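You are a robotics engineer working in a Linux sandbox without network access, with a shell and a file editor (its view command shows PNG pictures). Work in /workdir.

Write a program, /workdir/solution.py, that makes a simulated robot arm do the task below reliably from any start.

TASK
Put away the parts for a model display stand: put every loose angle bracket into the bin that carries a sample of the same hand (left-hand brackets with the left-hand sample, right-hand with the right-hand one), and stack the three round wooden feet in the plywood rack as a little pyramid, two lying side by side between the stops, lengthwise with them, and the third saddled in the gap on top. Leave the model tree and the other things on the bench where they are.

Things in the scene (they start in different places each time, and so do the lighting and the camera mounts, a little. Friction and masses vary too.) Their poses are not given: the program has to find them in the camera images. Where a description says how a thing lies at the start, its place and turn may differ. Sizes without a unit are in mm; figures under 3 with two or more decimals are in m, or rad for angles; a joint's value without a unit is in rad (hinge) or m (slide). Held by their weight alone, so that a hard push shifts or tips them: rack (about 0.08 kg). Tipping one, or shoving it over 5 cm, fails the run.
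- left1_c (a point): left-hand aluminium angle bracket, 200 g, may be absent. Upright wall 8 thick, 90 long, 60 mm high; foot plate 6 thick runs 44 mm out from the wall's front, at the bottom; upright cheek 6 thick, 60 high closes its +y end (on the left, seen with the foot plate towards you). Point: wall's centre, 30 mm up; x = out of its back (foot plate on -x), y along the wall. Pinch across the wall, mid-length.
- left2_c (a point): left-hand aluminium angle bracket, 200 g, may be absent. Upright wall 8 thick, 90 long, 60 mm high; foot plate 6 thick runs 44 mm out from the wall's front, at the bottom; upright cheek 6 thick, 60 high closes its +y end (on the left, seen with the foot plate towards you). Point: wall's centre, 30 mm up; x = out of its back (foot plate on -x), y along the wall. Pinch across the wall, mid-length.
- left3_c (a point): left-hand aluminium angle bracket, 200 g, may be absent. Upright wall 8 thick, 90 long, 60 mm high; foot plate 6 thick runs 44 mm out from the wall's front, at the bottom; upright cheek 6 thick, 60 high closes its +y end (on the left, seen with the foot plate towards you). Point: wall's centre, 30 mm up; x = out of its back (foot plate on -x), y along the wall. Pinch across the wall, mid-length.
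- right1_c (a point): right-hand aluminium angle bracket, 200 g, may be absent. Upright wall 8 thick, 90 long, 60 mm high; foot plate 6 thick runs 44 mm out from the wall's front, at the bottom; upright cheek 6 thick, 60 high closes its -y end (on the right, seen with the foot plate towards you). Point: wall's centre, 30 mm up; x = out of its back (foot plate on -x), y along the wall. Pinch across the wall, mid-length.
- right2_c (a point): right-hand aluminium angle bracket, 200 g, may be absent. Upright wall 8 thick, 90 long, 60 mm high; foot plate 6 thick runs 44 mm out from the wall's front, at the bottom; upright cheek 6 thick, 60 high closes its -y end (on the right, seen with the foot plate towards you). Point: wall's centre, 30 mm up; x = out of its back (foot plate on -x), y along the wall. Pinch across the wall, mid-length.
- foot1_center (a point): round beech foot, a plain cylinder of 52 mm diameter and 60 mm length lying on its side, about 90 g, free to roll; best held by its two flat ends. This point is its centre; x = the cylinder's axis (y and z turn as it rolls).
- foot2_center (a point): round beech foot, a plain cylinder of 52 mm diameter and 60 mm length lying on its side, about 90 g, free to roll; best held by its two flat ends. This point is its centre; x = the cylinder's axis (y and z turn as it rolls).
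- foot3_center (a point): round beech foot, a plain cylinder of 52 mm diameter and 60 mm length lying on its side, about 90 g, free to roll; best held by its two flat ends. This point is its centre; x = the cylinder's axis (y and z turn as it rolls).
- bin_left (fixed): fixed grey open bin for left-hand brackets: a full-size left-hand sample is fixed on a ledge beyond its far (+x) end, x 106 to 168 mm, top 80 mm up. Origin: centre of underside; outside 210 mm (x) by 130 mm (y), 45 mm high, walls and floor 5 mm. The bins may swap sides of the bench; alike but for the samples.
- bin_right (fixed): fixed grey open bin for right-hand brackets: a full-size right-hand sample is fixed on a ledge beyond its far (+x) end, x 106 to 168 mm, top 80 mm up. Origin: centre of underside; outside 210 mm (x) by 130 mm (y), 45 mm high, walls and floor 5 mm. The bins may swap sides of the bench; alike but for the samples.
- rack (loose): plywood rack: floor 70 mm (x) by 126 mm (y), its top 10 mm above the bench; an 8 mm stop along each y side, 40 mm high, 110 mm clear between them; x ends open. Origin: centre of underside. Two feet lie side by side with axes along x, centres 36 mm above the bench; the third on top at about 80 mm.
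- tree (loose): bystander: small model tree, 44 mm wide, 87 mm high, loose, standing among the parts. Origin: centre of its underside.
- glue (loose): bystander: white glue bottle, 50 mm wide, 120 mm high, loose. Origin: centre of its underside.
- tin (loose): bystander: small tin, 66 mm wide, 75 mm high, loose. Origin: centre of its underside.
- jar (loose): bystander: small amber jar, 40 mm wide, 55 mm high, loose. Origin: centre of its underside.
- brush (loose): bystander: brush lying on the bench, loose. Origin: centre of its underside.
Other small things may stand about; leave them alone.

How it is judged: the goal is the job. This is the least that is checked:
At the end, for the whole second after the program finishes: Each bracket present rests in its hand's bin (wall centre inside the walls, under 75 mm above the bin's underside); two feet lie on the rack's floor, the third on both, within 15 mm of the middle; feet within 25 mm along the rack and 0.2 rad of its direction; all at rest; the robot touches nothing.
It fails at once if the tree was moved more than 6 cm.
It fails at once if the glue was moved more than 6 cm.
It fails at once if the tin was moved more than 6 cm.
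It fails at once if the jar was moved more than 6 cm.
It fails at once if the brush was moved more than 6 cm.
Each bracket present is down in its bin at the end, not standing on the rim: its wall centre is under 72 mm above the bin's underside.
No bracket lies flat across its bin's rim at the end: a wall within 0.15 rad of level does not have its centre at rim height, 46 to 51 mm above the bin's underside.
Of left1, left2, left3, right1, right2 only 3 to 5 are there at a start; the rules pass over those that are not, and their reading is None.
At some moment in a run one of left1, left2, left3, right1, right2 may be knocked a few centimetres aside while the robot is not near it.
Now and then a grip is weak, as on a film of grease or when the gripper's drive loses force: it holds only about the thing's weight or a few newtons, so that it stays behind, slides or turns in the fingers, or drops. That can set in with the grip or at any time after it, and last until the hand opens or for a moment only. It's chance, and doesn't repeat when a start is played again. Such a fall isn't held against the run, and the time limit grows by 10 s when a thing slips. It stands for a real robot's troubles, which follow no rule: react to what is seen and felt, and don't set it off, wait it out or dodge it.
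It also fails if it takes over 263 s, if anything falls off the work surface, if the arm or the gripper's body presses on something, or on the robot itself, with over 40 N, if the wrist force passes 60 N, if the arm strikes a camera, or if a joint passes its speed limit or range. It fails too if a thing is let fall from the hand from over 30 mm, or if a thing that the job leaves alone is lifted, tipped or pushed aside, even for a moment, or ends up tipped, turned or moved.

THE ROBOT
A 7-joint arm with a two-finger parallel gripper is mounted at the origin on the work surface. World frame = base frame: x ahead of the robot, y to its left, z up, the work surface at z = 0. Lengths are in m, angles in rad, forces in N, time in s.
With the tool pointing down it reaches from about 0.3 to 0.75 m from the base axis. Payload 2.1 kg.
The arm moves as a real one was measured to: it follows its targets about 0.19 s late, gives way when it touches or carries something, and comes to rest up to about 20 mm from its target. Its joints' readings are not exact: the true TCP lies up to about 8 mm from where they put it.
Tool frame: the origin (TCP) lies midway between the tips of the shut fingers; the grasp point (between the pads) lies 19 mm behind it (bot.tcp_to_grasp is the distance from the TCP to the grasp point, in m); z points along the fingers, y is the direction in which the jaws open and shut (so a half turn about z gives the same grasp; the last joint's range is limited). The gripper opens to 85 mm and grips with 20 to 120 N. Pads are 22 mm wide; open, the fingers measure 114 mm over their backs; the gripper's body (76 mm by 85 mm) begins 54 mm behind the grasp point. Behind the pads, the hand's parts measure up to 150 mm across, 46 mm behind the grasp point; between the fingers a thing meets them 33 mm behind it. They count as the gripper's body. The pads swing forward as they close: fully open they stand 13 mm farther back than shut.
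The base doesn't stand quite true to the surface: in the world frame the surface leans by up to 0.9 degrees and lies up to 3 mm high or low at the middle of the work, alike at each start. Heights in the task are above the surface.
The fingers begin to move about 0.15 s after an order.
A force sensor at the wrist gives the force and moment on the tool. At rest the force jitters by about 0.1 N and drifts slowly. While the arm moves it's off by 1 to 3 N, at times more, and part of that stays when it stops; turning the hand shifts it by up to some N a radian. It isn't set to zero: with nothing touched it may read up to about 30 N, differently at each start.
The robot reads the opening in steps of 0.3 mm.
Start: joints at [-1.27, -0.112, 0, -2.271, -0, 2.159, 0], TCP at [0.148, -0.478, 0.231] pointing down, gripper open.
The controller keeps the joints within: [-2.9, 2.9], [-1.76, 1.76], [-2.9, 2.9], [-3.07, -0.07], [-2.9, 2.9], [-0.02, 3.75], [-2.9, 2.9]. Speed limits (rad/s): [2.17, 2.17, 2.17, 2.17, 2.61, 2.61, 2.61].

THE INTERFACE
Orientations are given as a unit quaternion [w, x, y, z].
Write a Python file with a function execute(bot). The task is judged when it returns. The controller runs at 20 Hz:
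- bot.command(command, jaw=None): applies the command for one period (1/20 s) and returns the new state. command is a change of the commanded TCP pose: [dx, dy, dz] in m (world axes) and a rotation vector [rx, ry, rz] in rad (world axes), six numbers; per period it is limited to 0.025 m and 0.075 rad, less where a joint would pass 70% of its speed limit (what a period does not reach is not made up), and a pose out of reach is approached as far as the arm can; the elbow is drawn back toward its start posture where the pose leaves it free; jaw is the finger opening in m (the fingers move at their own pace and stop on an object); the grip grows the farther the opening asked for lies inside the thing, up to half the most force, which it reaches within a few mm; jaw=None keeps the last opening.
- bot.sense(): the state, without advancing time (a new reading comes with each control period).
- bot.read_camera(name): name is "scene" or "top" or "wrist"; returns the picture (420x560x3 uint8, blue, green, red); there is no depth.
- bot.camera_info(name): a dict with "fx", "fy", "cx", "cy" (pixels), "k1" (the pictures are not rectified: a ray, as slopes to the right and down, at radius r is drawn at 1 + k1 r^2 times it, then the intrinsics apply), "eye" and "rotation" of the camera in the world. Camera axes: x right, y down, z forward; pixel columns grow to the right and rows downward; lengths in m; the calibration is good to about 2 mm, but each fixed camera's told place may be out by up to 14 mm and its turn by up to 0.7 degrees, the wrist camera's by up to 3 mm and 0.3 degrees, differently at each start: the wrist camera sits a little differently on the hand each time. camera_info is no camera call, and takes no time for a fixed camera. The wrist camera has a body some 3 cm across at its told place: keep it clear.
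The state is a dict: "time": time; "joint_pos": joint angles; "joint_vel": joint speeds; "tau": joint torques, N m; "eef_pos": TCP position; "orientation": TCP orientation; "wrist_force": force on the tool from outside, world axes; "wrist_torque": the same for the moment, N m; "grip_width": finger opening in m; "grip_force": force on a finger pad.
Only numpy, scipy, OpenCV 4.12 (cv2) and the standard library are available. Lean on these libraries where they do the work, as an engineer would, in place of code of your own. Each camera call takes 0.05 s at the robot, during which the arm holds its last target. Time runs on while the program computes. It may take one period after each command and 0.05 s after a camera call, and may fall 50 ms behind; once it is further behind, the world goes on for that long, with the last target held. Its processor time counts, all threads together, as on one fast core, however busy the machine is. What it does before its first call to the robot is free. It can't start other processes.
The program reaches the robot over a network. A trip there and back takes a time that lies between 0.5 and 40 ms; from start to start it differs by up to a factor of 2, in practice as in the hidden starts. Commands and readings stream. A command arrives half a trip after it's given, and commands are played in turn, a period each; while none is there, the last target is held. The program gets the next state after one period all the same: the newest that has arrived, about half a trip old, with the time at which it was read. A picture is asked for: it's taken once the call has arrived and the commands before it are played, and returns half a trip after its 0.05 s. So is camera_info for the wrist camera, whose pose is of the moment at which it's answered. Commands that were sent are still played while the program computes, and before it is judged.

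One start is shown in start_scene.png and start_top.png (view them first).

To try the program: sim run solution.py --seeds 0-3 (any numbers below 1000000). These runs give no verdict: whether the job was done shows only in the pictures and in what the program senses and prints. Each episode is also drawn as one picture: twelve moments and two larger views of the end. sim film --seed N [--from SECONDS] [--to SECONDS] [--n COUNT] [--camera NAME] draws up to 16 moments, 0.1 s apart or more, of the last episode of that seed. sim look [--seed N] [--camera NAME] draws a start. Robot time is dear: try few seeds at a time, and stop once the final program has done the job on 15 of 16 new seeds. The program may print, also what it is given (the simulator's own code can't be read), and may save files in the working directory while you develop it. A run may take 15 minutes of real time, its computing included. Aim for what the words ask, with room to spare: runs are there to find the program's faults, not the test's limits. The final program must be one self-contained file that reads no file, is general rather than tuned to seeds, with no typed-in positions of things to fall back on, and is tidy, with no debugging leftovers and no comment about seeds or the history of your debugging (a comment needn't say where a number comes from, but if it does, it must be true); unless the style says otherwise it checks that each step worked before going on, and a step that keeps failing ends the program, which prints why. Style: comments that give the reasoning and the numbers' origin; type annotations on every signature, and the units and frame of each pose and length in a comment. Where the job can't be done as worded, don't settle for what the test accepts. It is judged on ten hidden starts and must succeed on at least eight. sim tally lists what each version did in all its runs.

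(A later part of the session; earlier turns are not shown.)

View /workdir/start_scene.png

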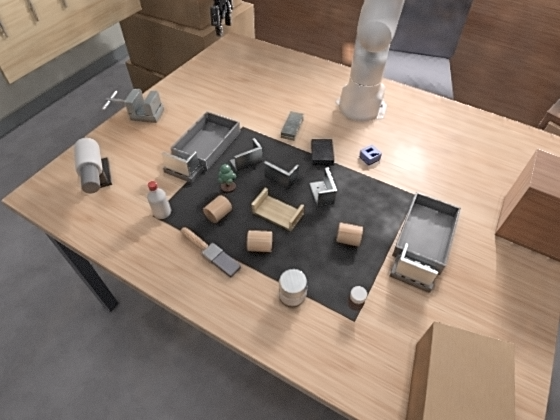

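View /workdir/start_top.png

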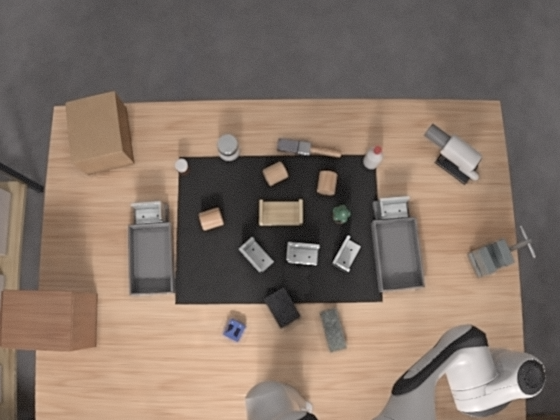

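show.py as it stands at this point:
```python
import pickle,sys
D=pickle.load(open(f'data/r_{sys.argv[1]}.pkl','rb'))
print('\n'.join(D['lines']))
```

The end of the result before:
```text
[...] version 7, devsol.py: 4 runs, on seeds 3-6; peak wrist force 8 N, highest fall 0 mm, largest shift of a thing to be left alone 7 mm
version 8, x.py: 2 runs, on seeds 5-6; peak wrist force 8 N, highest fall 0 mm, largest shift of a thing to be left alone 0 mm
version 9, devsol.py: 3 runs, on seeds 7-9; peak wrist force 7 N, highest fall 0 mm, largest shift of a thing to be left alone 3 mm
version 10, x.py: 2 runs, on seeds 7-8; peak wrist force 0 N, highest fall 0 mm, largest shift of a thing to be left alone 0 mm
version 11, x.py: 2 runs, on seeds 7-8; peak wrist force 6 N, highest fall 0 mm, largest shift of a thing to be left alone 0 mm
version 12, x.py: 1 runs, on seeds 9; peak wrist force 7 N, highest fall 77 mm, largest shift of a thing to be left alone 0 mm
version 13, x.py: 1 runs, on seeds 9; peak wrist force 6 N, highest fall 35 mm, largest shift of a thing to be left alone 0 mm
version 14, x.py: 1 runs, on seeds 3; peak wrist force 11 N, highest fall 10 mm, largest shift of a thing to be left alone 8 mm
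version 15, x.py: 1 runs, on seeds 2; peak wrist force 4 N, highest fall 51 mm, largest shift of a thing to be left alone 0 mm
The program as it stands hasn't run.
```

```bash
cd /workdir && cat chk.py; ls -lt data | head -20; python chk.py c57f1 5c34a; python show.py c57f1 | head -150
```

View /workdir/m.png

```text
import sys,pickle,cv2,numpy as np
out=[]
for k in sys.argv[1:]:
    T=[v[1] for v in pickle.load(open(f'data/r_{k}.pkl','rb'))['views'] if v[0]=='top']
    a,b=[cv2.resize(t[105:345,90:470],None,fx=1.6,fy=1.6,interpolation=cv2.INTER_CUBIC) for t in(T[0],T[-1])]
    d=np.clip(128+2*(cv2.GaussianBlur(b,(0,0),1).astype(int)-cv2.GaussianBlur(a,(0,0),1)),0,255).astype('u1'); cv2.putText(a,k,(5,20),0,.7,(0,255,255),2)
    out.append(np.hstack([a,b,d]))
cv2.imwrite('m.png',np.vstack(out))
total 327880
-rw-r--r-- 1 agent agent 35833923 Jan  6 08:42 r_e0139.pkl
-rw-r--r-- 1 agent agent 37289315 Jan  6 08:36 r_c57f1.pkl
-rw-r--r-- 1 agent agent 40936218 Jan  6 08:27 r_83aa0.pkl
-rw-r--r-- 1 agent agent 38867448 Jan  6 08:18 drop1.pkl
-rw-r--r-- 1 agent agent 44228664 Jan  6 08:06 r_fa46d.pkl
-rw-r--r-- 1 agent agent 16112258 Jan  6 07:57 r_7c4c0.pkl
-rw-r--r-- 1 agent agent 18589415 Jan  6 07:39 r_bbfb3.pkl
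-rw-r--r-- 1 agent agent 16986393 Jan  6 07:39 r_245e2.pkl
-rw-r--r-- 1 agent agent 30503108 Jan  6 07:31 r_5c34a.pkl
-rw-r--r-- 1 agent agent 13772501 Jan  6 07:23 r_aebd5.pkl
-rw-r--r-- 1 agent agent 29627361 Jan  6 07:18 r_068e2.pkl
-rw-r--r-- 1 agent agent 12970109 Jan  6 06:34 ex0.pkl
2.2 v1 bin [0.342 -0.405 0.025] 0.615 0.658 0.522
4.8 v2 identify [0.529 -0.156 0.001] foot [0.537 -0.154 0.032] [0.904]
4.8 v2 identify [0.633 -0.116 0.006] foot [0.639 -0.115 0.035] [0.918]
4.8 v2 identify [0.549 0.036 0.008] rack [0.556 0.035 0.024] [0.914]
6.3 v3 identify [0.684 -0.014 0.008] right-hand bracket [0.693 -0.011 0.037] [0.506 0.831]
6.3 v3 identify [0.572 0.200 0.004] left-hand bracket [0.581 0.201 0.036] [0.898 0.695]
8.3 v4 identify [0.439 0.077 0.003] left-hand bracket [0.445 0.077 0.039] [0.838 0.681]
8.3 v4 identify [0.422 -0.051 0.005] foot [0.430 -0.049 0.034] [0.982]
10.4 v5 bin [0.480 0.384 0.031] 0.641 0.496 0.651
10.4 v5 align [1.0 0.0 0.0 -0.0 1.0 0.0] [8.0 1.0 -2.0 -14.0 1.0 2.0 0.0 -1.0 1.0 0.0 -1.0 -2.0 -2.0 -0.0 2.0 1.0 -1.0 -0.0]
12.6 v6   refresh rack 0.669 [2.4 8.4 3.3]
12.6 v6 twin 0.654
12.6 v6 aim_at left-hand bracket 0.911 [0.580 0.207 0.038] [-1.8 6.1 1.9]
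15.0 v6 at grasp [-0.1 0.4 -0.6 2.5 -0.4 -4.0] 0.008 0.030 [0.000 -0.004 0.000] 0.354 0.050
15.4 v6 closed 0.007 61.580
16.4 v7 in hand 0.660 [-1.4 0.6 1.6] [-0.009 0.006 -0.006] 61.315
16.4 v7 carry [0.148 0.148 0.148 0.148 0.148 0.148 0.148 0.148] [0.581 0.201 0.068] 0.332 [-0.4 1.0 0.0]
23.9 v7 lowered [-98.1 -8.8 -3.6] True 61.833
29.9 v9   refresh rack 0.744 [1.3 -2.4 0.3]
29.9 v9 find_again left-hand bracket [0.535 0.280 0.040] 0.187 0.000 [-0.000 -0.000 -1.000] [0.581 0.201 0.036]
37.9 v10 changed [0.235 -0.540 0.000] [0.273 -0.108 0.000] [0.443 0.157 0.000] [0.783 -0.533 0.000] [0.670 0.075 0.000] [0.315 -0.535 0.000] [0.525 -0.585 0.000] [0.705 -0.513 0.000] [0.225 -0.305 0.000]
41.5 v12   refresh bin 0.685 [1.2 -1.0 1.6]
41.5 v12 find_again left-hand bracket [0.273 -0.511 0.037] 0.193 0.093 [-0.996 0.080 -0.047] [0.235 -0.540 0.000]
46.7 v14   refresh rack 0.702 [-0.8 -4.8 -0.3]
46.7 v14   refresh right-hand bracket 0.056 [-15.4 1.0 0.7]
46.7 v14   wider 0.702 [-24.7 62.3 -0.6]
46.7 v14   refresh left-hand bracket 0.759 [1.8 -0.2 -1.9]
46.7 v14   refresh foot 0.925 [1.5 -1.3 -1.6]
46.7 v14 find_again left-hand bracket [0.290 -0.115 0.037] 0.330 0.000 [0.000 -0.000 -1.000] [0.273 -0.108 0.000]
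51.0 v16   refresh bin 0.714 [1.8 -7.6 -1.3]
51.0 v16   refresh rack 0.730 [3.6 4.3 -0.2]
51.0 v16   refresh left-hand bracket 0.742 [4.8 5.5 -0.2]
51.0 v16 find_again left-hand bracket [0.445 0.157 0.039] 0.746 0.002 [-0.002 -0.000 1.000] [0.443 0.157 0.000]
53.4 v17 identify [0.666 0.051 0.007] right-hand bracket [0.669 0.054 0.041] [0.532 0.833]
56.1 v18   refresh rack 0.648 [-7.0 2.1 -0.4]
56.1 v18   refresh right-hand bracket 0.092 [-11.9 7.0 1.7]
56.1 v18   wider 0.768 [-28.2 69.0 0.4]
56.1 v18 twin 0.479
56.1 v18 aim_at right-hand bracket 0.765 [0.665 0.058 0.038] [-4.3 4.9 -2.9]
62.2 v19   refresh rack 0.852 [-0.2 3.1 0.7]
62.2 v19 read_rack 0.353 [-0.005 0.037 0.036]
62.2 v19 read_rack 0.321 [-0.006 -0.036 0.036]
65.3 v21 find_again right-hand bracket [0.666 0.053 0.040] 0.680 0.004 [-0.004 -0.000 1.000] [0.665 0.058 0.038]
## 65 s: the right-hand bracket could not be reached: the fingers met something
72.9 v22   refresh rack 0.785 [3.5 -4.8 -0.1]
72.9 v22 aim_at right-hand bracket 0.855 [0.668 0.057 0.038] [2.0 3.9 -2.1]
79.1 v23   refresh rack 0.819 [-3.0 5.5 -0.0]
79.1 v23   refresh right-hand bracket 0.077 [8.0 -10.3 1.7]
79.1 v23   wider 0.704 [-23.7 72.0 -2.1]
79.1 v23 read_rack 0.333 [-0.006 -0.036 0.036]
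79.1 v23 read_rack 0.305 [0.004 0.037 0.036]
82.2 v25   refresh rack 0.806 [4.2 -5.6 0.1]
82.2 v25   refresh right-hand bracket 0.096 [-14.9 7.2 1.7]
82.2 v25   wider 0.797 [-23.3 67.4 1.7]
82.2 v25 find_again right-hand bracket [0.743 0.118 0.055] 0.273 0.000 [-0.000 -1.000 -0.000] [0.668 0.057 0.038]
## 82 s: the right-hand bracket could not be reached: the fingers met something
87.7 v26 changed [0.540 -0.530 0.000] [0.618 -0.550 0.000] [0.770 -0.468 0.000] [0.260 -0.108 0.000] [0.685 -0.505 0.000] [0.820 -0.405 0.000] [0.460 -0.538 0.000] [0.775 -0.553 0.000] [0.220 -0.570 0.000] [0.848 -0.488 0.000] [0.710 -0.600 0.000] [0.745 0.122 0.000]
91.0 v28 find_again right-hand bracket [0.510 -0.506 0.036] 0.163 0.000 [0.000 -0.000 -1.000] [0.540 -0.530 0.000]
95.5 v30 find_again right-hand bracket [0.678 -0.552 0.060] 0.338 0.781 [0.710 0.421 0.564] [0.618 -0.550 0.000]
99.4 v32   refresh foot 0.820 [-1.9 -3.1 -2.9]
99.4 v32 find_again right-hand bracket [0.795 -0.512 0.053] 0.453 0.373 [0.339 -0.931 -0.132] [0.770 -0.468 0.000]
104.8 v34   refresh rack 0.641 [-3.9 -3.0 0.1]
104.8 v34   refresh foot 0.917 [-1.3 1.6 -0.3]
104.8 v34 find_again right-hand bracket [0.261 -0.160 0.032] 0.270 0.001 [-1.000 -0.000 -0.001] [0.260 -0.108 0.000]
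109.8 v36   refresh bin 0.523 [-1.8 10.2 1.3]
109.8 v36 find_again right-hand bracket [0.422 0.424 0.036] 0.379 0.002 [-1.000 -0.001 -0.001] [0.482 0.376 0.030]
114.9 v37   refresh left-hand bracket 0.753 [-4.9 3.4 -0.4]
114.9 v37 aim_at left-hand bracket 0.726 [0.441 0.163 0.037] [-4.0 5.6 -2.4]
117.5 v37 at grasp [0.6 -48.4 -0.8 -1.9 -2.3 1.6] 0.008 0.030 [-0.001 -0.003 0.000] 0.374 0.030
118.0 v37 closed 0.000 0.000
122.7 v39   refresh bin 0.767 [-1.7 -8.0 -0.6]
122.7 v39   refresh left-hand bracket 0.736 [2.0 -2.4 0.2]
122.7 v39 find_again right-hand bracket [0.445 0.160 0.039] 0.498 0.002 [-0.002 -0.000 1.000] [0.441 0.163 0.037]
122.7 v39 find_again left-hand bracket [0.441 0.159 0.039] 0.721 0.003 [-0.002 -0.002 1.000] [0.441 0.163 0.037]
## 123 s: the left-hand bracket was not pinched: the fingers closed to 0 mm
128.2 v40   refresh left-hand bracket 0.750 [-1.9 2.1 -0.2]
128.2 v40 aim_at left-hand bracket 0.767 [0.441 0.162 0.037] [-0.7 3.7 -2.2]
130.9 v40 at grasp [0.2 -49.4 -0.7 -0.7 -1.6 -0.6] 0.008 0.030 [-0.002 -0.004 0.000] 0.374 0.030
131.3 v40 closed 0.000 0.000
136.0 v42   refresh bin 0.805 [0.006 0.015 -0.045]
136.0 v42   refresh left-hand bracket 0.725 [2.1 -2.0 0.2]
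136.0 v42 find_again right-hand bracket [0.445 0.155 0.035] 0.503 0.001 [-1.000 0.000 -0.001] [0.441 0.162 0.037]
136.0 v42 find_again left-hand bracket [0.441 0.159 0.039] 0.731 0.003 [-0.002 -0.002 1.000] [0.441 0.162 0.037]
## 136 s: the left-hand bracket was not pinched: the fingers closed to 0 mm
142.2 v43   refresh left-hand bracket 0.740 [-2.2 2.0 -0.1]
142.2 v43 aim_at left-hand bracket 0.773 [0.441 0.162 0.037] [-0.6 3.7 -2.3]
144.8 v43 at grasp [0.4 -49.0 -0.7 -0.6 -1.6 -0.6] 0.008 0.030 [-0.001 -0.005 0.000] 0.373 0.030
145.3 v43 closed 0.000 0.000
150.0 v45   refresh bin 0.783 [0.031 0.007 -0.026]
150.0 v45   refresh left-hand bracket 0.713 [2.3 -2.0 0.1]
150.0 v45 find_again right-hand bracket [0.442 0.161 0.039] 0.487 0.003 [-0.003 0.000 1.000] [0.441 0.162 0.037]
150.0 v45 find_again left-hand bracket [0.441 0.159 0.039] 0.710 0.003 [-0.002 -0.002 1.000] [0.441 0.162 0.037]
## 150 s: the left-hand bracket was not pinched: the fingers closed to 0 mm
157.2 v46   refresh left-hand bracket 0.725 [-2.3 2.0 -0.2]
157.2 v46 aim_at left-hand bracket 0.781 [0.441 0.162 0.037] [-0.7 3.7 -2.3]
159.8 v46 at grasp [0.4 -49.0 -0.7 -0.7 -1.6 -0.5] 0.008 0.030 [-0.001 -0.004 0.000] 0.373 0.030
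160.3 v46 closed 0.000 0.000
165.0 v48   refresh bin 0.794 [-0.015 -0.002 0.008]
165.0 v48   refresh left-hand bracket 0.718 [2.0 -2.0 0.2]
165.0 v48 find_again right-hand bracket [0.452 0.163 0.039] 0.491 0.002 [-0.002 0.000 1.000] [0.441 0.162 0.037]
165.0 v48 find_again left-hand bracket [0.441 0.159 0.039] 0.714 0.003 [-0.002 -0.002 1.000] [0.441 0.162 0.037]
## 165 s: the left-hand bracket was not pinched: the fingers closed to 0 mm
## stopped: six attempts in a row failed
```

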